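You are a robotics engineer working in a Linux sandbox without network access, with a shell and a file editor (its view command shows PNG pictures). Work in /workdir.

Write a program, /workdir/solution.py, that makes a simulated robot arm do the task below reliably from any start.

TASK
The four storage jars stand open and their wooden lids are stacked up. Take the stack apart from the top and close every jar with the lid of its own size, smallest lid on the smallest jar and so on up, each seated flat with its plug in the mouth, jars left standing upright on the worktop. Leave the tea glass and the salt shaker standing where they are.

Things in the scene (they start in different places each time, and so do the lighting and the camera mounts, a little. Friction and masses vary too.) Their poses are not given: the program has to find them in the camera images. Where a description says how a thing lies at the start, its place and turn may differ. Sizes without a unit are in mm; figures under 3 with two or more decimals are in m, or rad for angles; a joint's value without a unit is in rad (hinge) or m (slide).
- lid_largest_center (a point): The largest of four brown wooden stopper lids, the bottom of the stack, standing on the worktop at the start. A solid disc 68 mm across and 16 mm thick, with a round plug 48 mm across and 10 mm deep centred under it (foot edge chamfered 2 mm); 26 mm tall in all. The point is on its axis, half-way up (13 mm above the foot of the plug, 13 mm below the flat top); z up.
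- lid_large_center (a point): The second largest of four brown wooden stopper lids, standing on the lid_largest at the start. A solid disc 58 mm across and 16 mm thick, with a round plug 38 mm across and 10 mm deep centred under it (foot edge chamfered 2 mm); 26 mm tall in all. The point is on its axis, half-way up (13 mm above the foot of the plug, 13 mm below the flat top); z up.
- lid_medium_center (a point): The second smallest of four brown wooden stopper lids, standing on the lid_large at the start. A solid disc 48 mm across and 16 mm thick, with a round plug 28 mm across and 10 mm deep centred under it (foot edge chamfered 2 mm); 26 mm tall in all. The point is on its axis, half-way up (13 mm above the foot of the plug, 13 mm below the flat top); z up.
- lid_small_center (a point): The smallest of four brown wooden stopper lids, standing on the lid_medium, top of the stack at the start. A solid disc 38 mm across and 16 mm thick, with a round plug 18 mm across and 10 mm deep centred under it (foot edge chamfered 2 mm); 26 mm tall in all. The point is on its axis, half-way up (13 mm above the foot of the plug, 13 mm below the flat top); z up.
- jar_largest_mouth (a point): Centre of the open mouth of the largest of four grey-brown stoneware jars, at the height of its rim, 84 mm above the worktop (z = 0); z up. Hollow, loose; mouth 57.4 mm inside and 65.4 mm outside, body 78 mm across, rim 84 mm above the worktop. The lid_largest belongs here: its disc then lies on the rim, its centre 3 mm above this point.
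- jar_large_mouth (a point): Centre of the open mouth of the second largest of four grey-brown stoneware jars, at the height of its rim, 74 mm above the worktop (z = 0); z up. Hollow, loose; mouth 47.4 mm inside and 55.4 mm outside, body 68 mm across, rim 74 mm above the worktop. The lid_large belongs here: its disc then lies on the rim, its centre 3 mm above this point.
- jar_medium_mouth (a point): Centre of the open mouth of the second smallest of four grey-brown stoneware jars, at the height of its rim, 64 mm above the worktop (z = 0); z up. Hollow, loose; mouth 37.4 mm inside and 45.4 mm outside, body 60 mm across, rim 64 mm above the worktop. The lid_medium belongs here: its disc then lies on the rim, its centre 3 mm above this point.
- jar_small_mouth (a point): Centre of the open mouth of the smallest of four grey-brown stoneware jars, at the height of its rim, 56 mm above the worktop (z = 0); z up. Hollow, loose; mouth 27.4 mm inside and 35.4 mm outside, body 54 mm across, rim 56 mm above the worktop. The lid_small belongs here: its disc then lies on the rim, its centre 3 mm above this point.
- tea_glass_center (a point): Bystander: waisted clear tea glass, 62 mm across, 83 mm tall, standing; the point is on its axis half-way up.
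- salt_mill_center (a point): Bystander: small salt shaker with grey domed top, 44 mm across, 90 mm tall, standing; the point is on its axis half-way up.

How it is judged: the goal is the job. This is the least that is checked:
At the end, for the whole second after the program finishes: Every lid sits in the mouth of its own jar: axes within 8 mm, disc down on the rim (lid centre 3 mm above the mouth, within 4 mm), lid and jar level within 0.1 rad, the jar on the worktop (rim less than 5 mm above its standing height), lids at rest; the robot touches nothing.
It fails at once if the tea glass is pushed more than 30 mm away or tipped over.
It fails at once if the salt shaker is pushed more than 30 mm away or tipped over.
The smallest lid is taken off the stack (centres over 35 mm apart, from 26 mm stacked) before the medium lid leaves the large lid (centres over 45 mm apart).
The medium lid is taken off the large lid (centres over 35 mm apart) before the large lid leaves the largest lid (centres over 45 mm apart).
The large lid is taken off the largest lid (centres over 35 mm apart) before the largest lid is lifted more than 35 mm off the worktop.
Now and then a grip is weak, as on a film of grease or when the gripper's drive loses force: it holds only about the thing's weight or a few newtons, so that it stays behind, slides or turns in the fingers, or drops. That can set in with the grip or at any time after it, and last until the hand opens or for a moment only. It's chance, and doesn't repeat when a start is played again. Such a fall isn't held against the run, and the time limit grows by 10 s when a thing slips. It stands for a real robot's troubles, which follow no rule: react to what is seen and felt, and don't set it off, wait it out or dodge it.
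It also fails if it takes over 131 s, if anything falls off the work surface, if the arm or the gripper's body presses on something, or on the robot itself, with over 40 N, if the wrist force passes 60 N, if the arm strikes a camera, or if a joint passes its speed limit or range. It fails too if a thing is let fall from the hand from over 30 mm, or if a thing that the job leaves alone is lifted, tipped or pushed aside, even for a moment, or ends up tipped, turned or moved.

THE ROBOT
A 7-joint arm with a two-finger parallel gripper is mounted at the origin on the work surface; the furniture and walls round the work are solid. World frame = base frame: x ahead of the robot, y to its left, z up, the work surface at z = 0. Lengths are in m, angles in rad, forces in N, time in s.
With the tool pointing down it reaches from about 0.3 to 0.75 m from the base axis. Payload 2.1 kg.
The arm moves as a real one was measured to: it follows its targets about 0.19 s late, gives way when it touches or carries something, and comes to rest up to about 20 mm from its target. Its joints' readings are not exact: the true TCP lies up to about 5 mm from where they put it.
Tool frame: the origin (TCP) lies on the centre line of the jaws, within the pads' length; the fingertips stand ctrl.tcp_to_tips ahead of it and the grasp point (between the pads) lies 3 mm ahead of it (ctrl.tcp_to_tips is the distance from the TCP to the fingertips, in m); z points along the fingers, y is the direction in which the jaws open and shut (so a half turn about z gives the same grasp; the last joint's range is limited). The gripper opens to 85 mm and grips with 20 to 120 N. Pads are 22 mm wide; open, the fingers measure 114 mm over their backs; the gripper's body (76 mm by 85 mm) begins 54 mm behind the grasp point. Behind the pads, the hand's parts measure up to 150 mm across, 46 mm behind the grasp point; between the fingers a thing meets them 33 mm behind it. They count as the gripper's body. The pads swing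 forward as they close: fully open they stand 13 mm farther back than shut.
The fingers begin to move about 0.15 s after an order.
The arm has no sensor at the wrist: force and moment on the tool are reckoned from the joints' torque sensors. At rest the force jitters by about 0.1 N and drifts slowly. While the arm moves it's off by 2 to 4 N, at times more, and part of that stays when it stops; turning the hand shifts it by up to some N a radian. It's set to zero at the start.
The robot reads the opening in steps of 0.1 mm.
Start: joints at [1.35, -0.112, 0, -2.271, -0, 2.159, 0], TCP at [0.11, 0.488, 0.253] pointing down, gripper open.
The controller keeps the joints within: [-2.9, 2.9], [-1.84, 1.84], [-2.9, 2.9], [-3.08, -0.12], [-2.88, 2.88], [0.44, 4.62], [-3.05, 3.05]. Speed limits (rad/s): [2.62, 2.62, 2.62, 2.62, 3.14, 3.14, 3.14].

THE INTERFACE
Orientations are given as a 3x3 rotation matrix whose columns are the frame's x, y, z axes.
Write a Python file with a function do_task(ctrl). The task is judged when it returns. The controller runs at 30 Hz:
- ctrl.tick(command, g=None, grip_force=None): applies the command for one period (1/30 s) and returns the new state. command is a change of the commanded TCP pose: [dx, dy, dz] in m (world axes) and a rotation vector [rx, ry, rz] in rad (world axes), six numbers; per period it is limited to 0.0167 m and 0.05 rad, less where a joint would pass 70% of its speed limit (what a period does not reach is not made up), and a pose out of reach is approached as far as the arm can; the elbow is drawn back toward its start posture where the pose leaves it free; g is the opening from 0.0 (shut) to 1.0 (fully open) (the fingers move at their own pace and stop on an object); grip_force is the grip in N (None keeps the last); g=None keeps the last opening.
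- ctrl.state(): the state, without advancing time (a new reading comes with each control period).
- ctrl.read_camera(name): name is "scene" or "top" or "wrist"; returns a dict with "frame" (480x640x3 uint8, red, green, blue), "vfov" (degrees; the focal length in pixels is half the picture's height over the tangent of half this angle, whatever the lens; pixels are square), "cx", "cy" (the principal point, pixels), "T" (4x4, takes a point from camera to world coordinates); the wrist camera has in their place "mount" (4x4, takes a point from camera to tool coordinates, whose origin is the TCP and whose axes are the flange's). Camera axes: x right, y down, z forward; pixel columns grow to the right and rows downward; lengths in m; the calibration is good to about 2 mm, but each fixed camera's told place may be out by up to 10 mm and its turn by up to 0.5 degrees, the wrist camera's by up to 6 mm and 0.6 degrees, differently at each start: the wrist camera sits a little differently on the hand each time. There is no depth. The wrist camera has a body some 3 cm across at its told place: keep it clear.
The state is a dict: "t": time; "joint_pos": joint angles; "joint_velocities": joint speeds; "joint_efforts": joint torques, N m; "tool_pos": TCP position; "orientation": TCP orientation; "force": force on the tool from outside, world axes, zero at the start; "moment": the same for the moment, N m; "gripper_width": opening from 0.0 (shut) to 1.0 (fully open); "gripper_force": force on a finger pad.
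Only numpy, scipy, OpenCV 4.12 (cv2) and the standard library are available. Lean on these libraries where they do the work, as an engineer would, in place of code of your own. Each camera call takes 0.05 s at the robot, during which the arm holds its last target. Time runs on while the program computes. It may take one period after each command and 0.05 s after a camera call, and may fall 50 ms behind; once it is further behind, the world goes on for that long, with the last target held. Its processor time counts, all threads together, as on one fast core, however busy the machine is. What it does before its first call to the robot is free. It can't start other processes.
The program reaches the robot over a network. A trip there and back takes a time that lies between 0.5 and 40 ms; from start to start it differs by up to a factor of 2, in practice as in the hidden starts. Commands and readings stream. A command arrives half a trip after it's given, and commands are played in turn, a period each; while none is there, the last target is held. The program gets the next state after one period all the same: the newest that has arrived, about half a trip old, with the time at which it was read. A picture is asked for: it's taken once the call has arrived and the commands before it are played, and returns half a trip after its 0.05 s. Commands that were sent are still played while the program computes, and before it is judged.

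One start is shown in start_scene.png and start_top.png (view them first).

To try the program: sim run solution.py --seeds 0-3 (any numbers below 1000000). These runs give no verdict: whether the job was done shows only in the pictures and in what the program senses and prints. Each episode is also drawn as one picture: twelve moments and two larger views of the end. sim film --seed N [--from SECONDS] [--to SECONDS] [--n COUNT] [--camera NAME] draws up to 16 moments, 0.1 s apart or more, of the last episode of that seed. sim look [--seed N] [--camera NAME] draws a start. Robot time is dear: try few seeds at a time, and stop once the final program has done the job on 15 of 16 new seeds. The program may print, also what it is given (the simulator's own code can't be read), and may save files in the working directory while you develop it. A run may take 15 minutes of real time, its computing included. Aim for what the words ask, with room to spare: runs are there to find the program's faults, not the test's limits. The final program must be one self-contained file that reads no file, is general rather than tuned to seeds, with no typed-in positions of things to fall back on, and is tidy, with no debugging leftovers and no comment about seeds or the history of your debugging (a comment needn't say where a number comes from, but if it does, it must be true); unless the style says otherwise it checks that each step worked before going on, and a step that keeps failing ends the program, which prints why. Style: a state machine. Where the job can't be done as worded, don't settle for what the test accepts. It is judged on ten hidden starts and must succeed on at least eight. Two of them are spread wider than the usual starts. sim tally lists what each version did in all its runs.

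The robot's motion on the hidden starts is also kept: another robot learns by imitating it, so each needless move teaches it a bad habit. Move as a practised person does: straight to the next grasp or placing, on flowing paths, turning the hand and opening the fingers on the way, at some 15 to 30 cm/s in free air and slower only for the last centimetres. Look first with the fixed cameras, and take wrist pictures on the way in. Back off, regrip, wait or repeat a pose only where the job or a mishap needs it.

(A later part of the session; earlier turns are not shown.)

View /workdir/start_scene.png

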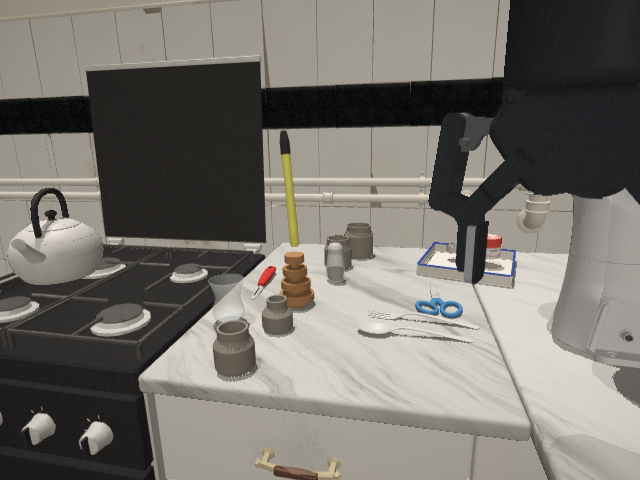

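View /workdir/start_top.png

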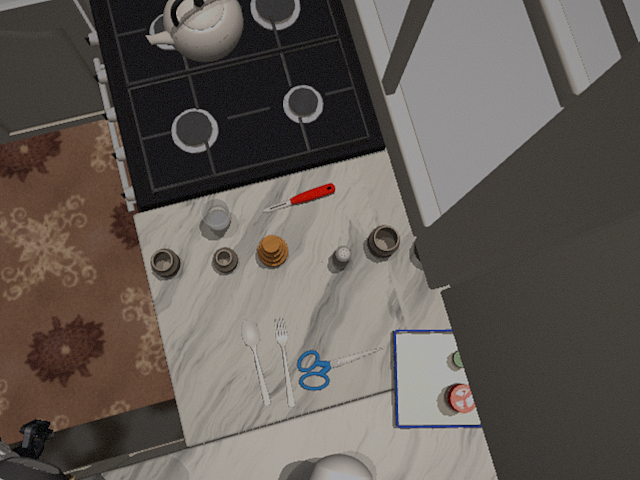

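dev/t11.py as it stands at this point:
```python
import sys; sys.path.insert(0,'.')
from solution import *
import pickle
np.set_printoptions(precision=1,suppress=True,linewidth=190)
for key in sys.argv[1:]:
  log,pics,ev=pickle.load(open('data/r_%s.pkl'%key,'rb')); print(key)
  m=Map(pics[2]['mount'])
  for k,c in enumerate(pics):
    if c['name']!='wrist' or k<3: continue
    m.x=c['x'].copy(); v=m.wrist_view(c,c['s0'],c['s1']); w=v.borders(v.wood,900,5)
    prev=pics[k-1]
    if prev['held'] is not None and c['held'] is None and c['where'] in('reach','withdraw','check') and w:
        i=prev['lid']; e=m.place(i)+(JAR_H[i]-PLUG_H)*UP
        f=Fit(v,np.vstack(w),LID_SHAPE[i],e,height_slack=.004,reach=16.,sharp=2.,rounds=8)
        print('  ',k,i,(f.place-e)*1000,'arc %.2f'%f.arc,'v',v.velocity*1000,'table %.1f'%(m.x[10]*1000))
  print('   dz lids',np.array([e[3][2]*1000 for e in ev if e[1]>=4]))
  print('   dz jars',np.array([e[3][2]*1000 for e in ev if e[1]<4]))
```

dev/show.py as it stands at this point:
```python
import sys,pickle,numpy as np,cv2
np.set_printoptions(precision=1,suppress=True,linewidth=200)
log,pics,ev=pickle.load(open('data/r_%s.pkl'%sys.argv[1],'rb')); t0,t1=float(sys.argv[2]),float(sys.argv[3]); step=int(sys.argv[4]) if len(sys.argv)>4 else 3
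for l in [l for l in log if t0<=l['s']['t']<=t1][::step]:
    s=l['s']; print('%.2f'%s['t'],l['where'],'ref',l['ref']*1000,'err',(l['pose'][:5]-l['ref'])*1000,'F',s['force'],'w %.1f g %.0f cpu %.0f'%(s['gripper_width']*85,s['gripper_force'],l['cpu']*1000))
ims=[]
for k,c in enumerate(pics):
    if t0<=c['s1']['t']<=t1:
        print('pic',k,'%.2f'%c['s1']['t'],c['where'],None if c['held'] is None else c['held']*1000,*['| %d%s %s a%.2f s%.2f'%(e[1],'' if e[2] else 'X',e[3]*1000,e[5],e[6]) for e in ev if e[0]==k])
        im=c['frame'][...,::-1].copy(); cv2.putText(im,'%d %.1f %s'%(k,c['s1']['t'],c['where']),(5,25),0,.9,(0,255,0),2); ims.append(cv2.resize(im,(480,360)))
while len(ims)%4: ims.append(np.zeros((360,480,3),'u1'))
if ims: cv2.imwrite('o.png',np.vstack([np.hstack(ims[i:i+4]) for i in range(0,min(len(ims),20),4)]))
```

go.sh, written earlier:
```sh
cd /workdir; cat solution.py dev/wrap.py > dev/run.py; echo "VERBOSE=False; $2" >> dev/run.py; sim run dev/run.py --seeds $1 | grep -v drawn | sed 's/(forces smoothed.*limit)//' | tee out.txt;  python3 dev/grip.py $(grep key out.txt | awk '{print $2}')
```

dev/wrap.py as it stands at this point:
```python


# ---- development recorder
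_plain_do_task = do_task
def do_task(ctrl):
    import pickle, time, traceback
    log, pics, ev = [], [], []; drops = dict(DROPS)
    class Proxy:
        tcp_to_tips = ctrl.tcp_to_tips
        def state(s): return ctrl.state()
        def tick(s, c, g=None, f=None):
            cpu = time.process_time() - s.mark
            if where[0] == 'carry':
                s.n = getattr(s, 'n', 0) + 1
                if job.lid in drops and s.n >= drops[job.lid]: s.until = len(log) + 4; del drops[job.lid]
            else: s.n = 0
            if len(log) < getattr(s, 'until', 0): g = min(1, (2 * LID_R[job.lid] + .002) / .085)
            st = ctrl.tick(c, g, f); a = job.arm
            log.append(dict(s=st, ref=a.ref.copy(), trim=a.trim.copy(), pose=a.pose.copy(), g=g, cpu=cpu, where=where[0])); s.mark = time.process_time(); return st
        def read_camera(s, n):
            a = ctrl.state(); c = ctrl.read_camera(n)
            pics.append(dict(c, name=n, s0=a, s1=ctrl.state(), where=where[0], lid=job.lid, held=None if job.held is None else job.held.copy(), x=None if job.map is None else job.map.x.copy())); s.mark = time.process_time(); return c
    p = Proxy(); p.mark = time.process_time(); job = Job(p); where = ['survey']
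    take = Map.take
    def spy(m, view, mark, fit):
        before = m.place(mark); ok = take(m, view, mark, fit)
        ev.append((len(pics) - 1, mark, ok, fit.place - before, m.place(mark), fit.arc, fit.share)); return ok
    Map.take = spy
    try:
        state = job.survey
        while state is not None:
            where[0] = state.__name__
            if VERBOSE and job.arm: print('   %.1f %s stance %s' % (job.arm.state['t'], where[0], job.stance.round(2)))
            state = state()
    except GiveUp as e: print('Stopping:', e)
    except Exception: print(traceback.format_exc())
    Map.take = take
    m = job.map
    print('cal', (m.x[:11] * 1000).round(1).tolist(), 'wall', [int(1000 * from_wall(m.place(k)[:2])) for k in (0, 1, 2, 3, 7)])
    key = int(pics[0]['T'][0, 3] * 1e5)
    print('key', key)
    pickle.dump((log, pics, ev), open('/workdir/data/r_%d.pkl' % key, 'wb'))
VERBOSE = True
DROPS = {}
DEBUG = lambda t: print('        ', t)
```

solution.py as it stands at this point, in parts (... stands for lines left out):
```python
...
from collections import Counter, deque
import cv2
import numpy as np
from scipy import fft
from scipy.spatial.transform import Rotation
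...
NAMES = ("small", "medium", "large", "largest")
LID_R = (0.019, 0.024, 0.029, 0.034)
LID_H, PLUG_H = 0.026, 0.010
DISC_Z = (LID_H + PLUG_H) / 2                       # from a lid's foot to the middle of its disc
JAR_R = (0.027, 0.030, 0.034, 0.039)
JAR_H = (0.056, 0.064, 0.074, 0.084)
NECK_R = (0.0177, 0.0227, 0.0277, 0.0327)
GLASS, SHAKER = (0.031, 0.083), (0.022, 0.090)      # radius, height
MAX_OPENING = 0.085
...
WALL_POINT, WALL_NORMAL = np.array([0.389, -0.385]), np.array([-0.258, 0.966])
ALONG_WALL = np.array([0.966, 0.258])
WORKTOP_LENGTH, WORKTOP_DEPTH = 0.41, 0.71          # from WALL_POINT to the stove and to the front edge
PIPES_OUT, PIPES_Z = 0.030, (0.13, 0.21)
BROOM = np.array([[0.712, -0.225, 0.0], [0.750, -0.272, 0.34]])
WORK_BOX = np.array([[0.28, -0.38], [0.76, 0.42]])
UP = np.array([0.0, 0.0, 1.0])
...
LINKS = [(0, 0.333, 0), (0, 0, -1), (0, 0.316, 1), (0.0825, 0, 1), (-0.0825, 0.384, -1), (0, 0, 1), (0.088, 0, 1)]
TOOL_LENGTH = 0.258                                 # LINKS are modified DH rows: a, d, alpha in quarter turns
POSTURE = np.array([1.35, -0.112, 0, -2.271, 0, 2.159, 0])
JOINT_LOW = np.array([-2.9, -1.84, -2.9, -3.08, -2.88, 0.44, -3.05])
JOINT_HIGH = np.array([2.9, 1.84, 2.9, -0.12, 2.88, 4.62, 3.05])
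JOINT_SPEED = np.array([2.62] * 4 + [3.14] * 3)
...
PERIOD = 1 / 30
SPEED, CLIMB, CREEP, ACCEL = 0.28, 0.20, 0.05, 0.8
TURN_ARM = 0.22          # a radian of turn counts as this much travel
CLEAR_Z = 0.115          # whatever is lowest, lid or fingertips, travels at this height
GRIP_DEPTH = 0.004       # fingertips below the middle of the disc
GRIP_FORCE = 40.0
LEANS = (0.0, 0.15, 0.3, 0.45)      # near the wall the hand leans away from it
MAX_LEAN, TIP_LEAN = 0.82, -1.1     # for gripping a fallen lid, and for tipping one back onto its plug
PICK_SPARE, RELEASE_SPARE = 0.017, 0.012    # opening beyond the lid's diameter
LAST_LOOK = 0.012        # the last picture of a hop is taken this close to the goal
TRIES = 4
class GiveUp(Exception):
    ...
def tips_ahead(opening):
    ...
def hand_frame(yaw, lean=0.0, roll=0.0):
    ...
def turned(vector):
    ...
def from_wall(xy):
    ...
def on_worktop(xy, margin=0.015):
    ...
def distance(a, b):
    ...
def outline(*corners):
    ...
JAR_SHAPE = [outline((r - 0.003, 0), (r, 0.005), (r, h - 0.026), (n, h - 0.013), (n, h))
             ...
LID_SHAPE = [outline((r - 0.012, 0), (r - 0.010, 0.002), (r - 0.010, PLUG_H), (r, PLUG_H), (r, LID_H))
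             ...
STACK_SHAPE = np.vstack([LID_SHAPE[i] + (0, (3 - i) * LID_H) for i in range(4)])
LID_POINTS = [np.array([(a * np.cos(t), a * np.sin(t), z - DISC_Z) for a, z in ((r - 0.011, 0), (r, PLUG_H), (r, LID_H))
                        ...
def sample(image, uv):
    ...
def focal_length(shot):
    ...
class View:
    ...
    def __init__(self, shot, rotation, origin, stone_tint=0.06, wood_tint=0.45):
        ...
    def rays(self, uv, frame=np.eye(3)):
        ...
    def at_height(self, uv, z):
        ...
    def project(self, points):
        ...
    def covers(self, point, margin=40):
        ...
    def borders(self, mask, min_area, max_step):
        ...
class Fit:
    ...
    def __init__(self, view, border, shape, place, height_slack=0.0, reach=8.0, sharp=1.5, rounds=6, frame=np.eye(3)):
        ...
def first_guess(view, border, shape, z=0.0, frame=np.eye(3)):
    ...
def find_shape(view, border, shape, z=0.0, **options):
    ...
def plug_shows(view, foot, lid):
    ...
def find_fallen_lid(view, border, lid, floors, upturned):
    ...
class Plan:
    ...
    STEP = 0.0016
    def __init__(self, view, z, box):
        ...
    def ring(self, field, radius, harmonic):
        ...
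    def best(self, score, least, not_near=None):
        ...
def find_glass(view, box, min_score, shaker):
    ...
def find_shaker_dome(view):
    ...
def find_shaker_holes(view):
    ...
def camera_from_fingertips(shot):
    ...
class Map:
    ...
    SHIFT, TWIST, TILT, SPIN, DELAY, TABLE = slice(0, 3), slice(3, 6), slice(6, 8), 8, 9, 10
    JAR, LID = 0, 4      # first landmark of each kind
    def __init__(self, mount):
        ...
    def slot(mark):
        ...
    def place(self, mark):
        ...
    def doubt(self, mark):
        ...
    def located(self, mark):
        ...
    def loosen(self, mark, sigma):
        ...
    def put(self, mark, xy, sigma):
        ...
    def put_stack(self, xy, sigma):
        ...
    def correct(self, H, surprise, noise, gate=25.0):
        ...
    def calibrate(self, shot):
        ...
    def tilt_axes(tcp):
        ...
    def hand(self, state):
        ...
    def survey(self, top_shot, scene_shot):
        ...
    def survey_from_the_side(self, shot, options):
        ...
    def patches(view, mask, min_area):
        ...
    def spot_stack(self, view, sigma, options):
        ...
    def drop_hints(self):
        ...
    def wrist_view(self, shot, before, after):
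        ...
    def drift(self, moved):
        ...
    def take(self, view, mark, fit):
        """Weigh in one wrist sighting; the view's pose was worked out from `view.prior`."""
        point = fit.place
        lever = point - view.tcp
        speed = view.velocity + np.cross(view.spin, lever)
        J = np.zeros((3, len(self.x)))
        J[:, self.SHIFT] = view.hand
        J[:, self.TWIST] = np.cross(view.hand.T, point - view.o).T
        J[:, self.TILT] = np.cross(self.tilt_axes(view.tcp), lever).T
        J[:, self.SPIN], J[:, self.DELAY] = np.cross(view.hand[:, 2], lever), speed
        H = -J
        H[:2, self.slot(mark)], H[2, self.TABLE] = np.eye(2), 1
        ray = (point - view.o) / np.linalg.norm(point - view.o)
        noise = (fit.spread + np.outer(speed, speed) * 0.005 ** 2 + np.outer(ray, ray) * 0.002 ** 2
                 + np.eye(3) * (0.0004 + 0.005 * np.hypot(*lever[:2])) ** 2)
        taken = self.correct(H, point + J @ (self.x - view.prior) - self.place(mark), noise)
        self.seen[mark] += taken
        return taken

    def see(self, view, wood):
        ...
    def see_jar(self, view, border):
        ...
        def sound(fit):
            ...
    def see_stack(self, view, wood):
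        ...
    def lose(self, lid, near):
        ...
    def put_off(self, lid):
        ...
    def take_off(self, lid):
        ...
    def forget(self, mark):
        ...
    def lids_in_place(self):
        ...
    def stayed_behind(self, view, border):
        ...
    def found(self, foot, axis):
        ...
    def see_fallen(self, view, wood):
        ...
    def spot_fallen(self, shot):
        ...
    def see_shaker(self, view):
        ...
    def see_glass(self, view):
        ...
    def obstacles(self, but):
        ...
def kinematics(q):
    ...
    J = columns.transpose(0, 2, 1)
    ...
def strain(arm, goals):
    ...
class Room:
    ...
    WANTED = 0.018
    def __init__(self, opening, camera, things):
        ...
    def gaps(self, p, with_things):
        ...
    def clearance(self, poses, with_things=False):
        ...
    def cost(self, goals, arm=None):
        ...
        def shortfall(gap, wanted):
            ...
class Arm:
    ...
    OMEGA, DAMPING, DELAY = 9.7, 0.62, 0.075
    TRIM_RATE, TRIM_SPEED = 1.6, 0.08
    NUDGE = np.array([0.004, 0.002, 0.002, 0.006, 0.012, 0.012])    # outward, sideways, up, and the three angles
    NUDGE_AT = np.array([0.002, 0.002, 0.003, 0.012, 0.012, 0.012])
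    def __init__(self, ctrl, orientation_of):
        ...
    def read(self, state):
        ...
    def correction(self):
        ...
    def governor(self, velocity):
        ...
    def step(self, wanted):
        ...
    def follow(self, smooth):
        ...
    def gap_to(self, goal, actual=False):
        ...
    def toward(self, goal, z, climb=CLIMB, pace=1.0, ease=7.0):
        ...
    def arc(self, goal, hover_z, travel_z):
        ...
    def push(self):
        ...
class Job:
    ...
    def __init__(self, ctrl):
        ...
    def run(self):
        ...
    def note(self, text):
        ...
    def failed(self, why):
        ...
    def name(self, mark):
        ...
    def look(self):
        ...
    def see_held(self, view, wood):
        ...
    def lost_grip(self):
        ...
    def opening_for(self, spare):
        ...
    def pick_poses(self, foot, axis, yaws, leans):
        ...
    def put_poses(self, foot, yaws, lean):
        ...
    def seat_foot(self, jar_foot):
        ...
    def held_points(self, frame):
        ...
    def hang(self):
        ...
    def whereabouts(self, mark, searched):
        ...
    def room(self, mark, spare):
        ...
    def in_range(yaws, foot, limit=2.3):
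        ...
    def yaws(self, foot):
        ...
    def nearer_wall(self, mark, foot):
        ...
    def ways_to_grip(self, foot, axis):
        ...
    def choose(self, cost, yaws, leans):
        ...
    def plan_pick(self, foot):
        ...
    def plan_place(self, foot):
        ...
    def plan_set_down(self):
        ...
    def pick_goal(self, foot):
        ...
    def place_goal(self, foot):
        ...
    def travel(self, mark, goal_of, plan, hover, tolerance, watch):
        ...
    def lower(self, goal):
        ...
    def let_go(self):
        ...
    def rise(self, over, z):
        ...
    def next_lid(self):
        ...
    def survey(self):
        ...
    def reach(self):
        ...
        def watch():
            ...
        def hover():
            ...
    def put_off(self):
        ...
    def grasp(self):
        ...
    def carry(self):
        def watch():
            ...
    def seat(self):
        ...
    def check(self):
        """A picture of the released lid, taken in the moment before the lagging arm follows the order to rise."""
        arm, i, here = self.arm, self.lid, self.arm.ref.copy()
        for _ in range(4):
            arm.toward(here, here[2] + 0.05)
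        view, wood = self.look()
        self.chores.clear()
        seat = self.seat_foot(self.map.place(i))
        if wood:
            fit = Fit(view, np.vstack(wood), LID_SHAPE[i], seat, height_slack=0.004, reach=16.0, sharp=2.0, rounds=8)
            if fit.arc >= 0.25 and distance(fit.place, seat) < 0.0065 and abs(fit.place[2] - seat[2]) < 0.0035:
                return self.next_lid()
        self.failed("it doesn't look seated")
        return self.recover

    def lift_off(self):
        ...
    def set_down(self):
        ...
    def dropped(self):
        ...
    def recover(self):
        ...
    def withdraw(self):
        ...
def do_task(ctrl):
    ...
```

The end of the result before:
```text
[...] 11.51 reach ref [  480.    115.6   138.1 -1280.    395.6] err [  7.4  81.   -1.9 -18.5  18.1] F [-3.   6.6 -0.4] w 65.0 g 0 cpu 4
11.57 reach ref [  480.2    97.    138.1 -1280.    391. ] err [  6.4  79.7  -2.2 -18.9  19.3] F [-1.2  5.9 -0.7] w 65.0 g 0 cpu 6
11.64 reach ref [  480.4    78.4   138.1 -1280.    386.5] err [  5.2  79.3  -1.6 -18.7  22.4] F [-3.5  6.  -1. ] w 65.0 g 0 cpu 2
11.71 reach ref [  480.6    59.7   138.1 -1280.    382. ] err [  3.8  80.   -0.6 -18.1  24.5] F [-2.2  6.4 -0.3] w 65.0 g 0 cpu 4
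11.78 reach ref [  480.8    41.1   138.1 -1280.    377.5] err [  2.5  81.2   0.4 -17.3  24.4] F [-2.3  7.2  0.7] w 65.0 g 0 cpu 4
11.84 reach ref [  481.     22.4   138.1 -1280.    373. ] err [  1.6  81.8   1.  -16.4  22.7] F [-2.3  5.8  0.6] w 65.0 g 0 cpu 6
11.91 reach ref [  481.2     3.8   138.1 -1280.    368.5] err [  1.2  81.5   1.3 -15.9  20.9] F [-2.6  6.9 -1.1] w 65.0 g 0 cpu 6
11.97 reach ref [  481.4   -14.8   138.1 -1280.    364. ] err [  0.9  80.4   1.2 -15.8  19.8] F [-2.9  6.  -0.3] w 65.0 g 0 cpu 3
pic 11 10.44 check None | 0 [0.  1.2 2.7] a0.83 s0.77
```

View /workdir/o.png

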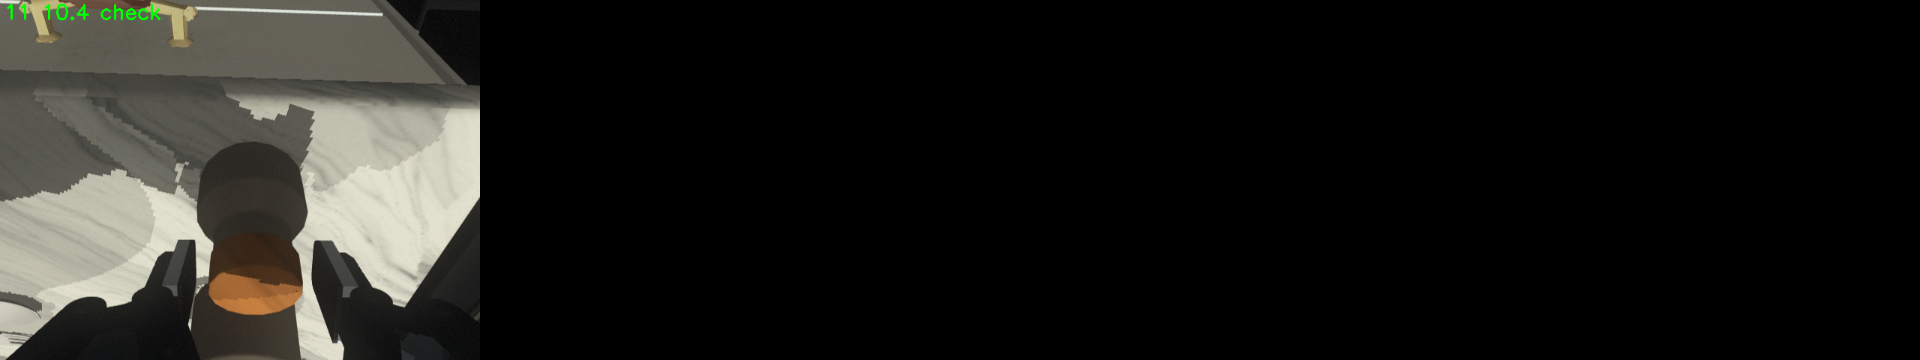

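```bash
cd /workdir && cat > dev/t14.py <<'E'
import sys; sys.path.insert(0,'.')
from solution import *
import pickle,glob
np.set_printoptions(precision=1,suppress=True,linewidth=190)
for f in sorted(glob.glob('data/r_*')):
  log,pics,ev=pickle.load(open(f,'rb')); m=Map(pics[2]['mount']); rows=[]
  for e in ev:
    c=pics[e[0]]; s0,s1=c['s0'],c['s1']; v=(s1['tool_pos']-s0['tool_pos'])/(s1['t']-s0['t'])
    rows.append((np.hypot(*v[:2]),e[3][2]*1000,e[1]<4))
  r=np.array(rows); out=f
  for lo,hi in((0,.06),(.06,.15),(.15,1)):
    for j in (1,0):
      q=r[(r[:,0]>=lo)&(r[:,0]<hi)&(r[:,2]==j),1]; out+=' %s%5.1f±%.1f'%('J' if j else 'L',q.mean(),q.std()) if len(q) else ' '*11
    out+=' |'
  print(out)
E
python3 dev/t14.py
```

```text
data/r_26207.pkl J  2.3±1.7 L  0.6±1.2 | J  3.5±1.5 L  2.0±1.4 | J -2.8±4.2 L -0.3±3.7 |
data/r_26731.pkl J  0.5±0.5            | J -0.5±0.6 L  0.8±1.0 | J -0.6±1.6 L  0.6±0.9 |
data/r_26819.pkl J  3.2±2.6 L  2.0±1.6 | J  2.2±0.5 L  0.9±0.9 | J -1.5±2.8 L  0.6±2.6 |
data/r_26823.pkl J -1.3±1.9 L  0.4±1.6 | J -0.2±1.0 L -0.0±1.0 | J -0.3±1.9 L -0.8±1.7 |
data/r_26829.pkl J  4.6±0.0 L  1.7±0.7 | J  0.6±1.5 L  1.8±2.4 | J -4.6±6.3 L  1.1±4.4 |
data/r_28054.pkl J -0.3±1.0 L  1.0±1.5 | J  0.4±1.0 L  1.0±1.3 | J -0.9±2.0 L  0.3±2.0 |
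data/r_29076.pkl J  1.0±1.6 L  0.0±0.5 | J  0.4±1.0 L -0.7±0.6 | J -0.0±1.2 L -0.5±0.6 |
data/r_29108.pkl J  1.1±1.5 L -1.2±0.0 | J  2.2±0.0 L -0.0±1.3 | J -0.4±1.8 L -0.9±1.3 |
data/r_29315.pkl J -0.1±1.3 L -0.1±1.3 | J -0.2±1.0 L -0.0±1.1 | J -0.1±0.6 L  0.1±1.0 |
data/r_29377.pkl J  0.4±1.2 L  0.4±1.2 | J  0.1±0.5 L  0.1±0.7 | J -1.2±1.4 L  0.9±1.4 |
data/r_29533.pkl J -1.3±1.7 L  1.1±1.1 | J -0.0±1.8 L  0.9±0.9 | J -0.2±1.8 L -0.2±1.5 |
data/r_29593.pkl J -0.2±0.7 L -0.1±1.5 | J  0.4±0.9 L  0.1±1.1 | J -0.0±1.4 L -0.0±1.0 |
data/r_29958.pkl J  0.7±2.3 L  0.1±0.0 | J  0.3±0.5 L -0.1±1.2 | J -1.6±1.8 L  0.6±1.7 |
```

```bash
cd /workdir && python3 - <<'E'
s=open('solution.py').read()
def rep(a,b):
    global s
    assert s.count(a)==1,(s.count(a),a); s=s.replace(a,b)
rep('''        noise = (fit.spread + np.outer(speed, speed) * 0.005 ** 2 + np.outer(ray, ray) * 0.002 ** 2
''','''        range_error = np.hypot(0.002, 0.025 * np.linalg.norm(speed))     # blur spoils the apparent size
        noise = (fit.spread + np.outer(speed, speed) * 0.005 ** 2 + np.outer(ray, ray) * range_error ** 2
''')
rep("distance(fit.place, seat) < 0.0065 and abs(fit.place[2] - seat[2]) < 0.0035:","distance(fit.place, seat) < 0.0065 and -0.007 < fit.place[2] - seat[2] < 0.004:")
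open('solution.py','w').write(s)
w=open('dev/wrap.py').read()
w=w.replace("            where[0] = state.__name__\n","            if (state.__name__, job.lid) in FORCE: state = getattr(job, FORCE.pop((state.__name__, job.lid))); print('   forced', state.__name__)\n            where[0] = state.__name__\n").replace("DROPS = {}","DROPS = {}; FORCE = {}")
open('dev/wrap.py','w').write(w)
E
bash dev/go.sh 100 "FORCE={('check',0):'recover',('seat',1):'set_down'}; DROPS={2:7}; VERBOSE=True"; python3 dev/t11.py 26207
```

```text
seed 100: ran (66.22 s, 0.14 s of it while the program computed)
  peaks : {'wrist_N': 12.52, 'joint_speed': 0.46}
  printed:
       0.2 reach stance [0. 0.]
       4.7 grasp stance [-1.28  0.45]
       5.7 carry stance [-1.28  0.45]
       9.1 seat stance [-1.28  0.45]
       forced recover
       10.1 recover stance [-1.28  0.45]
       10.8 reach stance [-1.28  0.45]
       12.6 grasp stance [-1.28  0.82]
       13.7 set_down stance [-1.28  0.82]
     17.8 s  small lid: it had to be set down for a new grip
       17.8 recover stance [-0.64 -1.1 ]
       18.6 reach stance [-0.64 -1.1 ]
       21.5 grasp stance [-0.64  0.  ]
     22.5 s  small lid: the fingers didn't close on it
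       22.5 recover stance [-0.64  0.  ]
       23.2 reach stance [-0.64  0.  ]
       27.0 grasp stance [-0.25  0.3 ]
       28.0 carry stance [-0.25  0.3 ]
       30.3 seat stance [-0.25  0.3 ]
       31.4 check stance [-0.25  0.3 ]
     31.5 s  small lid: it doesn't look seated
       31.5 recover stance [-0.25  0.3 ]
     32.2 s  small jar closed
       32.2 reach stance [-0.25  0.3 ]
       35.6 grasp stance [-0.89  0.3 ]
       36.5 carry stance [-0.89  0.3 ]
       forced set_down
       38.1 set_down stance [-0.73  0.3 ]
     41.1 s  medium lid: it had to be set down for a new grip
       41.1 recover stance [-0.73  0.3 ]
       41.8 reach stance [-0.73  0.3 ]
       43.4 grasp stance [-0.73  0.  ]
       44.4 carry stance [-0.73  0.  ]
       46.9 seat stance [-0.73  0.  ]
       47.9 check stance [-0.73  0.  ]
     48.0 s  medium jar closed
       48.0 reach stance [-0.73  0.  ]
       49.8 grasp stance [-1.05  0.3 ]
       50.8 carry stance [-1.05  0.3 ]
       51.4 dropped stance [-1.21  0.3 ]
     51.4 s  large lid: it slipped from the fingers
       51.4 recover stance [-1.21  0.3 ]
       51.7 reach stance [-1.21  0.3 ]
       52.9 grasp stance [-1.21  0.3 ]
       53.9 carry stance [-1.21  0.3 ]
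       55.7 seat stance [-1.21  0.3 ]
       57.0 check stance [-1.21  0.3 ]
     57.1 s  large jar closed
       57.1 reach stance [-1.21  0.3 ]
       58.9 grasp stance [-1.21  0.3 ]
       59.9 carry stance [-1.21  0.3 ]
       62.9 seat stance [-1.21  0.3 ]
       64.1 check stance [-1.21  0.3 ]
     64.3 s  largest jar closed
       64.3 withdraw stance [-1.21  0.3 ]
    cal [-1.7, -0.7, 0.4, -1.3, -5.9, -0.2, 3.2, -2.1, -37.6, -67.6, 2.2] wall [668, 180, 287, 537, 73]
    key 26207
1 run
26207 
   5.7c:36.0/40 
   28.0c:36.2/40 
   36.6c:46.1/41 
   44.4c:45.3/43 
   50.8c:56.2/42 
   51.2c:56.2/42 51.2c:58.6/0 51.2c:59.9/0 51.3c:57.6/0 51.4c:52.9/0 
   53.9c:56.0/42 
   60.0c:66.1/44
26207
   26 0 [-2.6  0.7  4.4] arc 0.75 v [ 4.5 -6.2  0.3] table 2.0
   37 1 [-0.9 -0.5 -1.2] arc 1.00 v [ 2.5 10.3 -0.5] table 1.0
   45 2 [-1.4  1.5  0.3] arc 0.92 v [ 2.9 -0.9  2.2] table 0.3
   50 3 [-0.3  1.6  0.8] arc 0.79 v [ 4.1 -3.   1.1] table 1.0
   dz lids [ -3.3  -4.2   0.1   1.6   1.    3.4   0.9  -5.4  -4.4  -4.  -16.2  -8.5   0.6  -3.3  -2.   -1.8  -2.1   0.6   0.9   1.1  -8.3  -1.9]
   dz jars [-10.    3.    3.8  -3.5   2.9  -3.    1.6   2.8   0.5   3.7   0.2  -4.2  -4.5  -5.8   3.5  -2.3   0.1   3.4  -0.5   9.6  -0.6  -2.   -0.6  -0.    3.9   3.    2.3  -3.2  -1.6  -1.6   0.4
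  -1.   -5.5  -0.4   1.3  -3.2   1.8   2.4]
```

```bash
cd /workdir && python3 dev/show.py 26207 10 33 1000 | cut -c1-170; cat > dev/t15.py <<'E'
import sys; sys.path.insert(0,'.')
import solution as S
from solution import *
import pickle
np.set_printoptions(precision=2,suppress=True,linewidth=190)
log,pics,ev=pickle.load(open('data/r_26207.pkl','rb')); m=Map(pics[2]['mount'])
f=S.find_fallen_lid; p=S.plug_shows
def ps(*a): r=p(*a); print('      plug %.2f'%r); return r
def ff(*a): r=f(*a); print('      ',len(a[1]),np.array(a[3]).ravel(),'-> %.2f'%r[0],r[1]*1000,r[2],r[3],r[4]); return r
S.find_fallen_lid=ff; S.plug_shows=ps
m.known=[True]*8; m.stacked=[1,2,3]
for k,c in enumerate(pics):
    if c['name']!='wrist' or not 10<c['s1']['t']<33 or c['held'] is not None: continue
    m.x=c['x'].copy(); 
    if c['where']=='recover': m.lose(0,c['s0']['tool_pos']); m.left=None
    v=m.wrist_view(c,c['s0'],c['s1']); print(k,c['where'],'jar',m.place(0)*1000,'v',v.velocity); m.see_fallen(v,v.borders(v.wood,900,5))
E
python3 dev/t15.py
```

View /workdir/o.png

```text
10.00 seat ref [  476.8   339.9    74.9 -1280.    450. ] err [ 0.6 -1.5  2.3 -1.   6.4] F [-3.9  4.6  2.2] w 36.0 g 40 cpu 3
pic 11 10.92 recover None | 0 [-0.3  1.   1.6] a0.88 s0.81
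pic 12 11.03 reach None | 3 [-1.8  3.3  2.8] a0.33 s0.83 | 0 [0.1 0.3 0.5] a0.88 s0.80
pic 13 11.98 reach None | 3 [-0.5  2.4  3.7] a0.42 s0.66 | 0 [ 1.3 -0.6  0.2] a0.67 s0.73
pic 14 18.67 recover None
pic 15 20.25 reach None
pic 16 20.77 reach None
pic 17 23.24 recover None
pic 18 23.32 recover None
pic 19 24.10 reach None
pic 20 24.42 reach None
pic 21 24.82 reach None
pic 22 25.14 reach None | 0 [ 1.4  3.4 -4.2] a0.54 s0.74
pic 23 26.48 reach None | 3 [ 1.6  2.3 -4.5] a0.46 s0.72
pic 24 29.40 carry [-6.5 -0.  31.6] | 0 [ 6.3  4.9 -5.8] a0.92 s0.48
pic 25 29.94 carry [-2.   0.2 33.1] | 3 [-4.  -0.9  3.5] a0.42 s0.80 | 0 [ 0.9 -0.8 -2.3] a1.00 s0.86
pic 26 31.62 check None | 0 [-3.6  1.8  0.1] a0.83 s0.86
pic 27 32.24 recover None | 3 [-0.1  0.9  3.4] a0.42 s0.77 | 0 [-1.   0.3 -0.5] a0.83 s0.80
11 recover jar [480.92 327.3    1.47] v [-0.01  0.    0.05]
      plug 0.50
       95 [0.   0.   0.06 0.01] -> 0.83 [481.31 326.03  63.13] [ 0. -0. -1.] 0.057471297563935694 0.4209443876086625
12 reach jar [480.9  327.57   2.03] v [-0.01  0.    0.01]
      plug 0.50
       137 [0.   0.   0.06 0.01] -> 0.83 [481.49 326.04  62.96] [ 0. -0. -1.] 0.05803051398088432 0.8155775349794765
13 reach jar [480.71 328.17   2.61] v [ 0.04 -0.04 -0.13]
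      plug -0.28
       92 [0.   0.   0.06 0.01] -> 0.58 [484.6  318.38  62.07] [ 0.  0. -1.] 0.05861489454298907 0.4121632355193174
14 recover jar [481.64 328.76   4.26] v [-0.02  0.01  0.01]
       110 [0. 0.] -> 0.30 [416.7  144.69  19.94] [-0.3   0.56  0.77] 0.004258328798413728 0.0
      plug -0.50
       77 [0. 0.] -> 0.41 [345.58 334.52  22.32] [ 0. -0.  1.] 0.004258328798413728 -0.548556713350393
15 reach jar [481.64 328.76   4.26] v [-0.12  0.17 -0.  ]
       36 [0. 0.] -> 0.40 [310.87 353.81  23.37] [-0.78 -0.62  0.  ] 0.004258328798413728 -0.548556713350393
16 reach jar [481.64 328.76   4.26] v [-0.04  0.05 -0.11]
       52 [0. 0.] -> 0.33 [277.36 380.83  23.3 ] [0.17 0.99 0.  ] 0.004258328798413728 -0.548556713350393
17 recover jar [481.64 328.76   4.26] v [-0.01  0.01  0.05]
       51 [0. 0.] -> 0.38 [280.34 392.65  23.22] [0.99 0.15 0.  ] 0.004258328798413728 0.0
19 reach jar [481.64 328.76   4.26] v [ 0.03 -0.1   0.17]
       54 [0. 0.] -> 0.25 [340.51 403.13  23.26] [-0.7  -0.71  0.  ] 0.004258328798413728 0.0
20 reach jar [481.64 328.76   4.26] v [ 0.06 -0.24 -0.03]
      plug 0.50
       50 [0. 0.] -> 0.43 [392.96 374.73  12.26] [ 0. -0. -1.] 0.004258328798413728 0.48562393198940496
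21 reach jar [481.64 328.76   4.26] v [ 0.07 -0.21  0.01]
      plug -0.48
       164 [0. 0.] -> 0.66 [417.14 147.47  18.61] [ 0. -0.  1.] 0.004258328798413728 -0.28378556966781615
      plug 0.50
       26 [0. 0.] -> 0.53 [400.62 375.21  12.26] [-0. -0. -1.] 0.004258328798413728 0.3687884223617352
22 reach jar [481.64 328.76   4.26] v [ 0.03 -0.06 -0.03]
       180 [0. 0.] -> 0.82 [416.6  147.87  22.22] [-0.27  0.07  0.96] 0.004258328798413728 -0.28378556966781615
23 reach jar [481.53 330.52   3.78] v [-0.05 -0.04 -0.13]
      plug -0.17
       111 [0. 0.] -> 0.72 [418.33 147.68  17.56] [0. 0. 1.] 0.0037778850065301253 -0.30207971668808103
26 check jar [482.61 332.32   1.99] v [ 0.   -0.01  0.  ]
      plug 0.24
       89 [0.   0.   0.06 0.01] -> 0.77 [481.73 332.59  68.44] [0. 0. 1.] 0.05799070121257951 -0.13028988957282023
      plug 0.50
       56 [0. 0.] -> 0.30 [471.66 402.42  10.01] [ 0.  0. -1.] 0.0019907012125795066 0.15625668662084963
27 recover jar [479.75 333.84   1.24] v [-0.   -0.01  0.06]
      plug -0.04
       103 [0.   0.   0.06 0.01] -> 0.68 [482.27 332.61  66.99] [ 0. -0.  1.] 0.0572403458841357 -0.0704501537470068
      plug -0.16
       59 [0. 0.] -> 0.30 [470.16 405.02  19.24] [-0.  0.  1.] 0.0012403458841356997 -0.2570746491034121
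```

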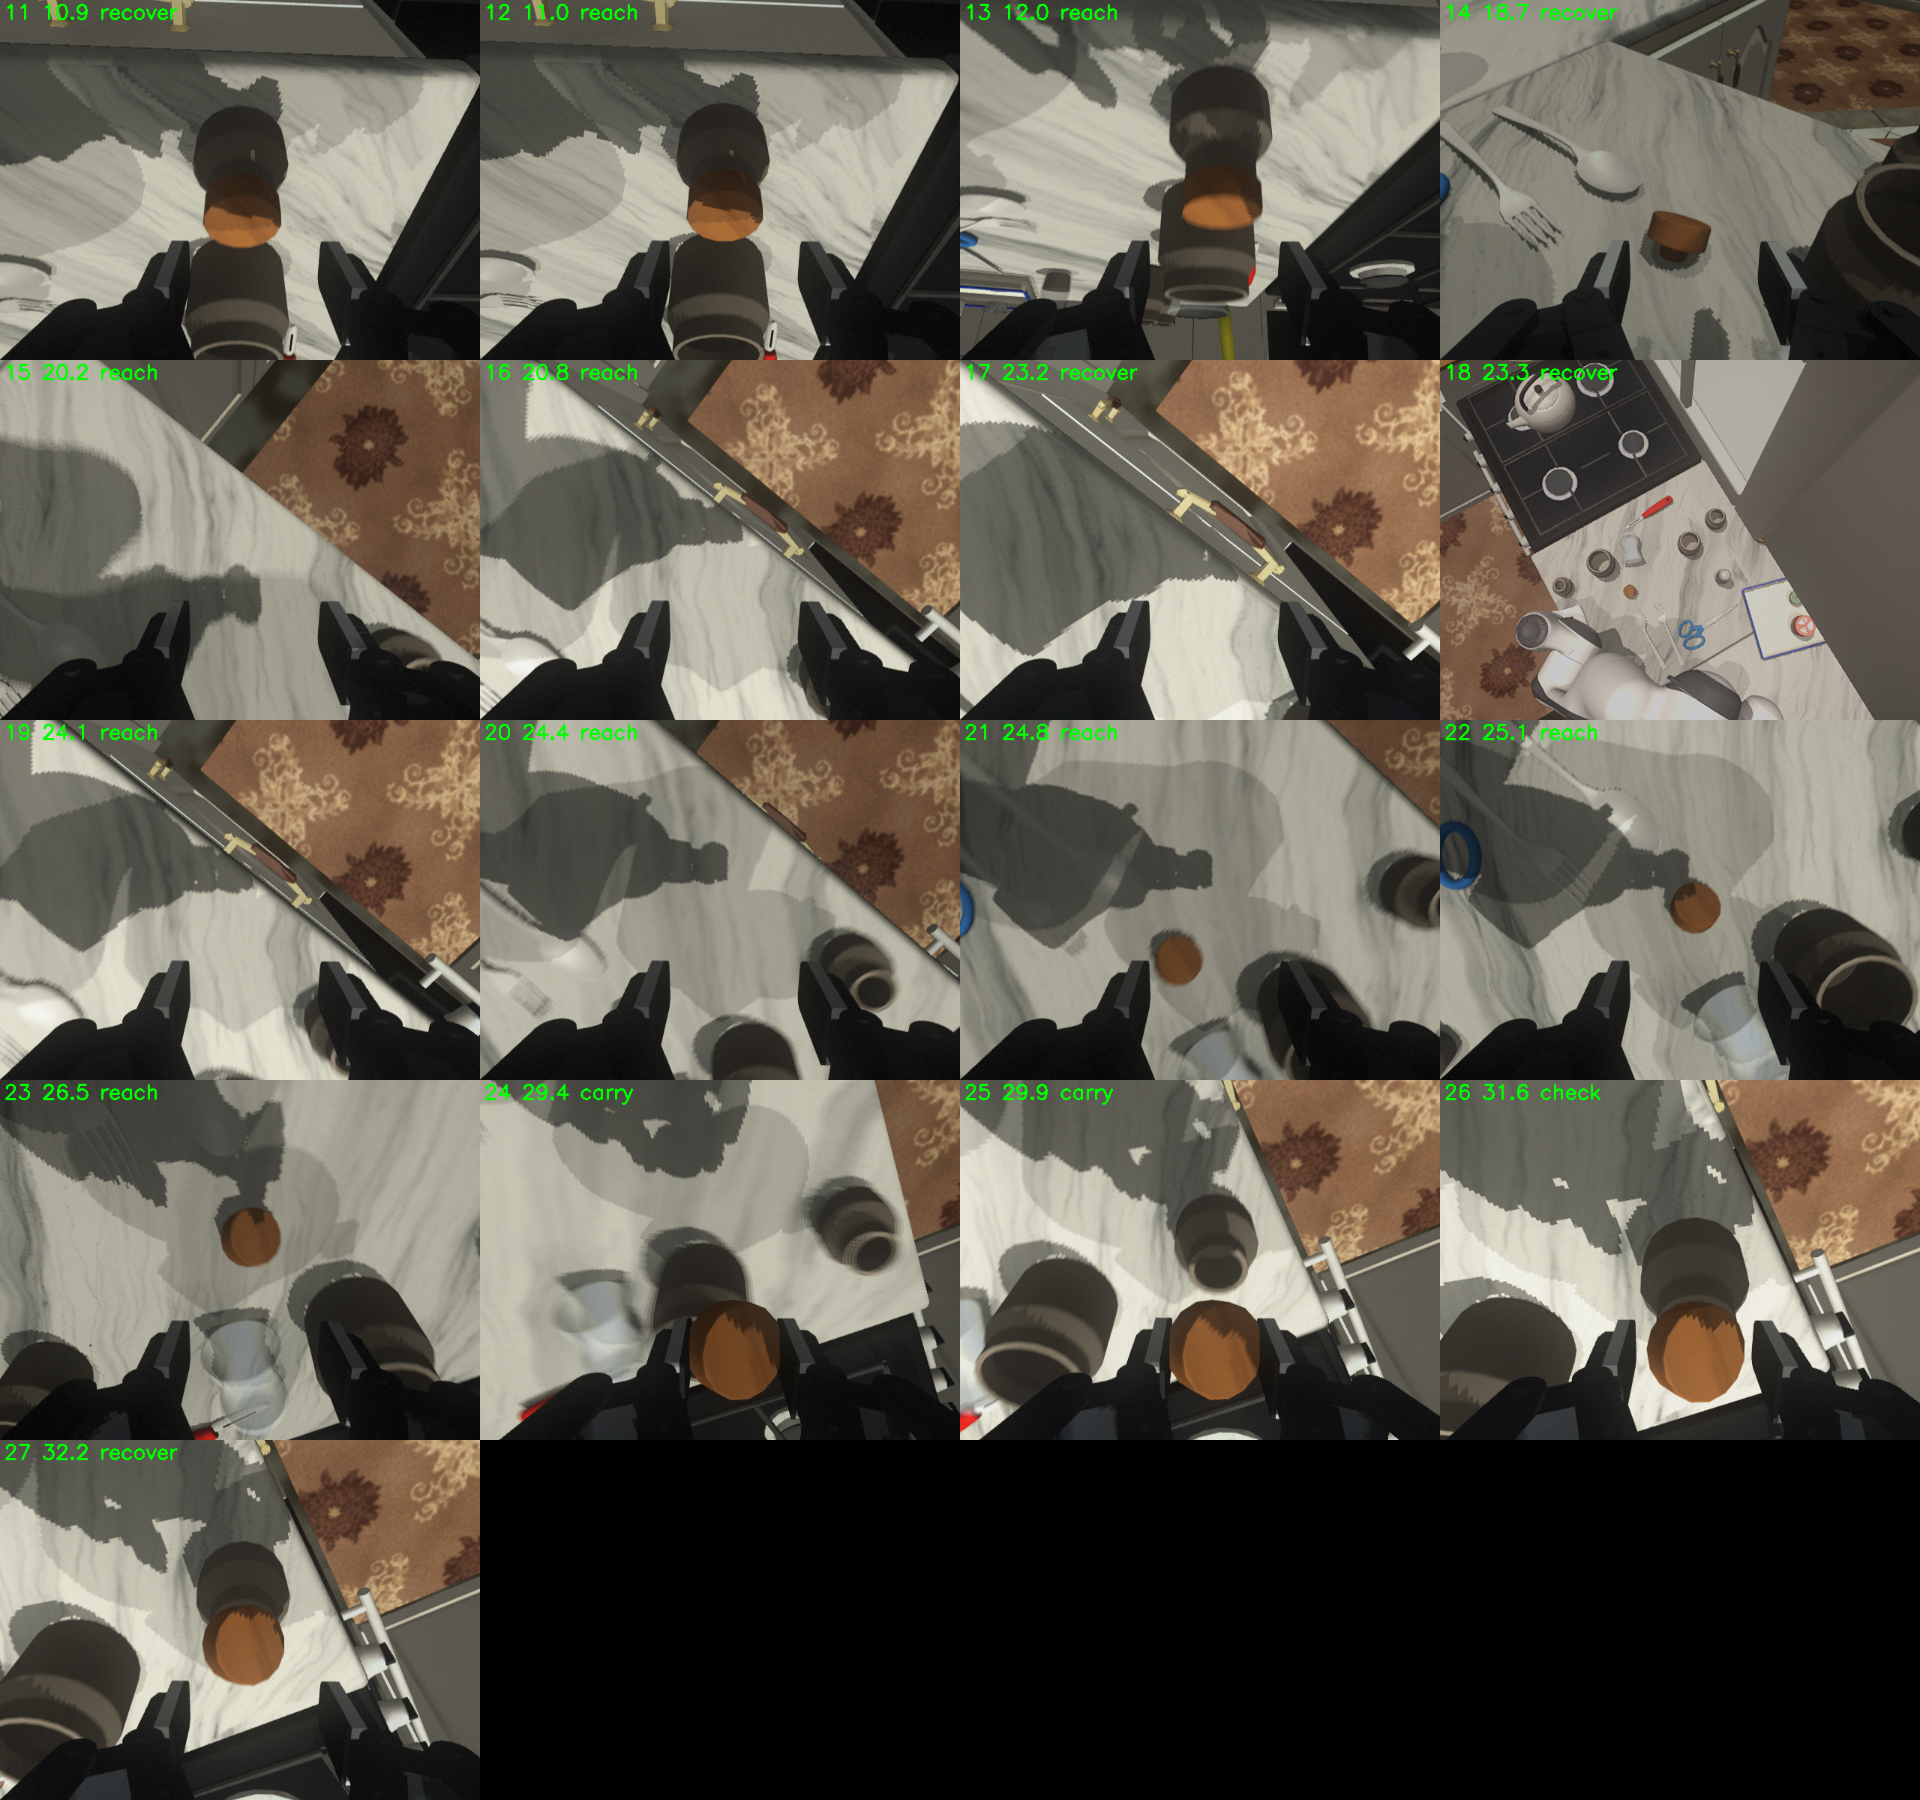

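```bash
cd /workdir && cat > dev/t16.py <<'E'
import sys; sys.path.insert(0,'.')
import solution as S
from solution import *
import pickle
np.set_printoptions(precision=2,suppress=True,linewidth=190)
log,pics,ev=pickle.load(open('data/r_26207.pkl','rb')); m=Map(pics[2]['mount']); m.calibrate(pics[2]); m.survey(pics[0],pics[1])
print('top glass',m.glass,'shaker',m.shaker)
for k,c in enumerate(pics[:14]):
    if c['name']!='wrist' or k<3: continue
    m.x=c['x'].copy(); v=m.wrist_view(c,c['s0'],c['s1']); m.see_shaker(v); m.see_glass(v); print(k,m.glass,m.shaker)
m.known=[True]*8; m.stacked=[1,2,3]
room=Room(.05,m.mount[:3,3],m.obstacles(None)); print(room.things[:10])
for l in [l for l in log if 13.7<l['s']['t']<20.3][::5]:
    print('%.1f'%l['s']['t'],l['where'],l['pose'],l['s']['force'],'gap %.3f'%room.clearance(l['pose'][None,:5],True)[0])
cv2.imwrite('a.png',pics[0]['frame'][...,::-1])
E
python3 dev/t16.py; sim film --seed 100 --from 15 --to 20 --n 12 --camera top; cp $(ls -t pics/part_*_100.png | head -1) b.png
```

View /workdir/b.png

```text
top glass [0.53 0.1 ] shaker [ 0.38 -0.13]
3 [ 0.49 -0.13] [ 0.38 -0.13]
4 [ 0.49 -0.13] [ 0.38 -0.13]
5 [ 0.49 -0.13] [ 0.38 -0.13]
6 [ 0.49 -0.13] [ 0.38 -0.13]
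7 [ 0.49 -0.13] [ 0.38 -0.13]
8 [ 0.49 -0.13] [ 0.38 -0.13]
9 [ 0.49 -0.13] [ 0.38 -0.13]
10 [ 0.49 -0.13] [ 0.38 -0.13]
11 [ 0.49 -0.13] [ 0.38 -0.13]
12 [ 0.49 -0.13] [ 0.38 -0.13]
13 [ 0.49 -0.13] [ 0.38 -0.13]
[[ 0.48  0.33  0.03  0.06]
 [ 0.56 -0.15  0.03  0.06]
 [ 0.51 -0.06  0.03  0.07]
 [ 0.52  0.2   0.04  0.08]
 [ 0.49 -0.28  0.02  0.08]
 [ 0.49 -0.28  0.03  0.05]
 [ 0.49 -0.28  0.03  0.03]
 [ 0.49 -0.13  0.03  0.08]
 [ 0.38 -0.13  0.02  0.09]
 [ 0.65 -0.04  0.01  0.02]]
13.7 grasp [ 0.48  0.33  0.08 -1.28  0.82 -0.  ] [-2.05  5.58 -1.21] gap 0.005
13.9 set_down [ 0.48  0.33  0.08 -1.28  0.82  0.  ] [-0.63  4.77 -1.21] gap 0.005
14.1 set_down [ 0.48  0.33  0.08 -1.29  0.82  0.01] [-2.84  4.36 -3.04] gap 0.006
14.2 set_down [ 0.49  0.33  0.09 -1.3   0.82  0.03] [-3.13  5.56 -5.84] gap 0.018
14.4 set_down [ 0.49  0.34  0.12 -1.29  0.79  0.03] [-3.14  6.82 -3.54] gap 0.045
14.6 set_down [ 0.49  0.33  0.14 -1.25  0.7   0.01] [-3.94  7.67 -1.98] gap 0.064
14.7 set_down [ 0.49  0.3   0.15 -1.19  0.53 -0.01] [-2.34  6.82 -0.64] gap 0.073
14.9 set_down [ 0.49  0.27  0.15 -1.13  0.34 -0.01] [-2.98  5.15 -0.74] gap 0.061
15.1 set_down [ 0.48  0.25  0.16 -1.08  0.17 -0.02] [-3.54  5.64  0.45] gap 0.056
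15.2 set_down [ 0.47  0.23  0.16 -1.04  0.04 -0.02] [-3.83  4.5   0.78] gap 0.055
15.4 set_down [ 0.47  0.23  0.16 -0.99 -0.09 -0.  ] [-3.83  6.35  0.27] gap 0.056
15.6 set_down [ 0.47  0.21  0.16 -0.95 -0.22 -0.01] [-3.55  5.32  1.09] gap 0.054
15.7 set_down [ 0.46  0.19  0.16 -0.9  -0.37 -0.02] [-2.13  5.47  2.58] gap 0.058
15.9 set_down [ 0.46  0.17  0.17 -0.84 -0.54 -0.01] [-3.83  5.89  1.51] gap 0.062
16.1 set_down [ 0.46  0.15  0.17 -0.79 -0.72 -0.02] [-3.3   4.26  2.97] gap 0.064
16.2 set_down [ 0.46  0.13  0.16 -0.74 -0.88 -0.03] [-2.3   4.26  3.48] gap 0.065
16.4 set_down [ 0.46  0.11  0.15 -0.71 -1.01 -0.03] [-2.27  3.68  4.03] gap 0.059
16.6 set_down [ 0.47  0.11  0.13 -0.69 -1.07 -0.02] [-1.18  3.12  3.52] gap 0.038
16.7 set_down [ 0.46  0.11  0.09 -0.67 -1.12 -0.02] [-1.86  3.17  3.43] gap 0.027
16.9 set_down [ 0.46  0.11  0.07 -0.64 -1.14  0.  ] [-2.16  2.77  3.54] gap 0.020
17.1 set_down [ 0.47  0.11  0.06 -0.62 -1.12  0.01] [-2.92  3.57  3.52] gap 0.020
17.2 set_down [ 0.47  0.11  0.05 -0.61 -1.11  0.01] [-1.53  2.59  2.96] gap 0.020
17.4 set_down [ 0.46  0.11  0.04 -0.61 -1.11  0.01] [-3.86  1.97  6.15] gap 0.019
17.6 set_down [ 0.46  0.11  0.04 -0.6  -1.11  0.02] [-6.76  1.52  8.81] gap 0.021
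17.7 set_down [ 0.46  0.11  0.04 -0.6  -1.12  0.02] [-8.16  0.78  9.57] gap 0.020
17.9 recover [ 0.46  0.11  0.04 -0.6  -1.12  0.02] [-8.66  0.29 11.48] gap 0.020
18.1 recover [ 0.46  0.11  0.04 -0.61 -1.12  0.01] [-8.12  3.19  6.51] gap 0.018
18.2 recover [ 0.47  0.11  0.05 -0.64 -1.11  0.  ] [-2.16  3.61  1.58] gap 0.018
18.4 recover [ 0.48  0.11  0.06 -0.64 -1.09  0.01] [-2.7   2.51  3.99] gap 0.021
18.6 recover [ 0.47  0.11  0.07 -0.64 -1.09  0.01] [-2.55  2.47  1.58] gap 0.023
18.8 reach [ 0.47  0.11  0.08 -0.64 -1.09  0.01] [-1.91  3.14  2.66] gap 0.021
19.0 reach [ 0.47  0.11  0.08 -0.64 -1.09  0.  ] [-1.65  3.07  1.37] gap 0.022
19.1 reach [ 0.47  0.11  0.09 -0.64 -1.1   0.01] [-1.75  3.22  1.69] gap 0.026
19.3 reach [ 0.47  0.11  0.12 -0.64 -1.07  0.01] [-2.6   2.44  2.56] gap 0.032
19.5 reach [ 0.46  0.13  0.14 -0.64 -0.99  0.01] [-1.11  0.41  2.98] gap 0.038
19.6 reach [ 0.45  0.17  0.14 -0.64 -0.85  0.  ] [-1.05  4.02  2.07] gap 0.041
19.8 reach [ 0.43  0.21  0.14 -0.64 -0.7  -0.01] [-2.3   3.46  1.8 ] gap 0.055
20.0 reach [ 0.41  0.24  0.14 -0.64 -0.56 -0.01] [-0.58  2.79  2.47] gap 0.078
20.1 reach [ 0.39  0.26  0.14 -0.65 -0.41 -0.01] [-1.92  3.97  1.89] gap 0.085
picture: /workdir/pics/part_4_100.png
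```

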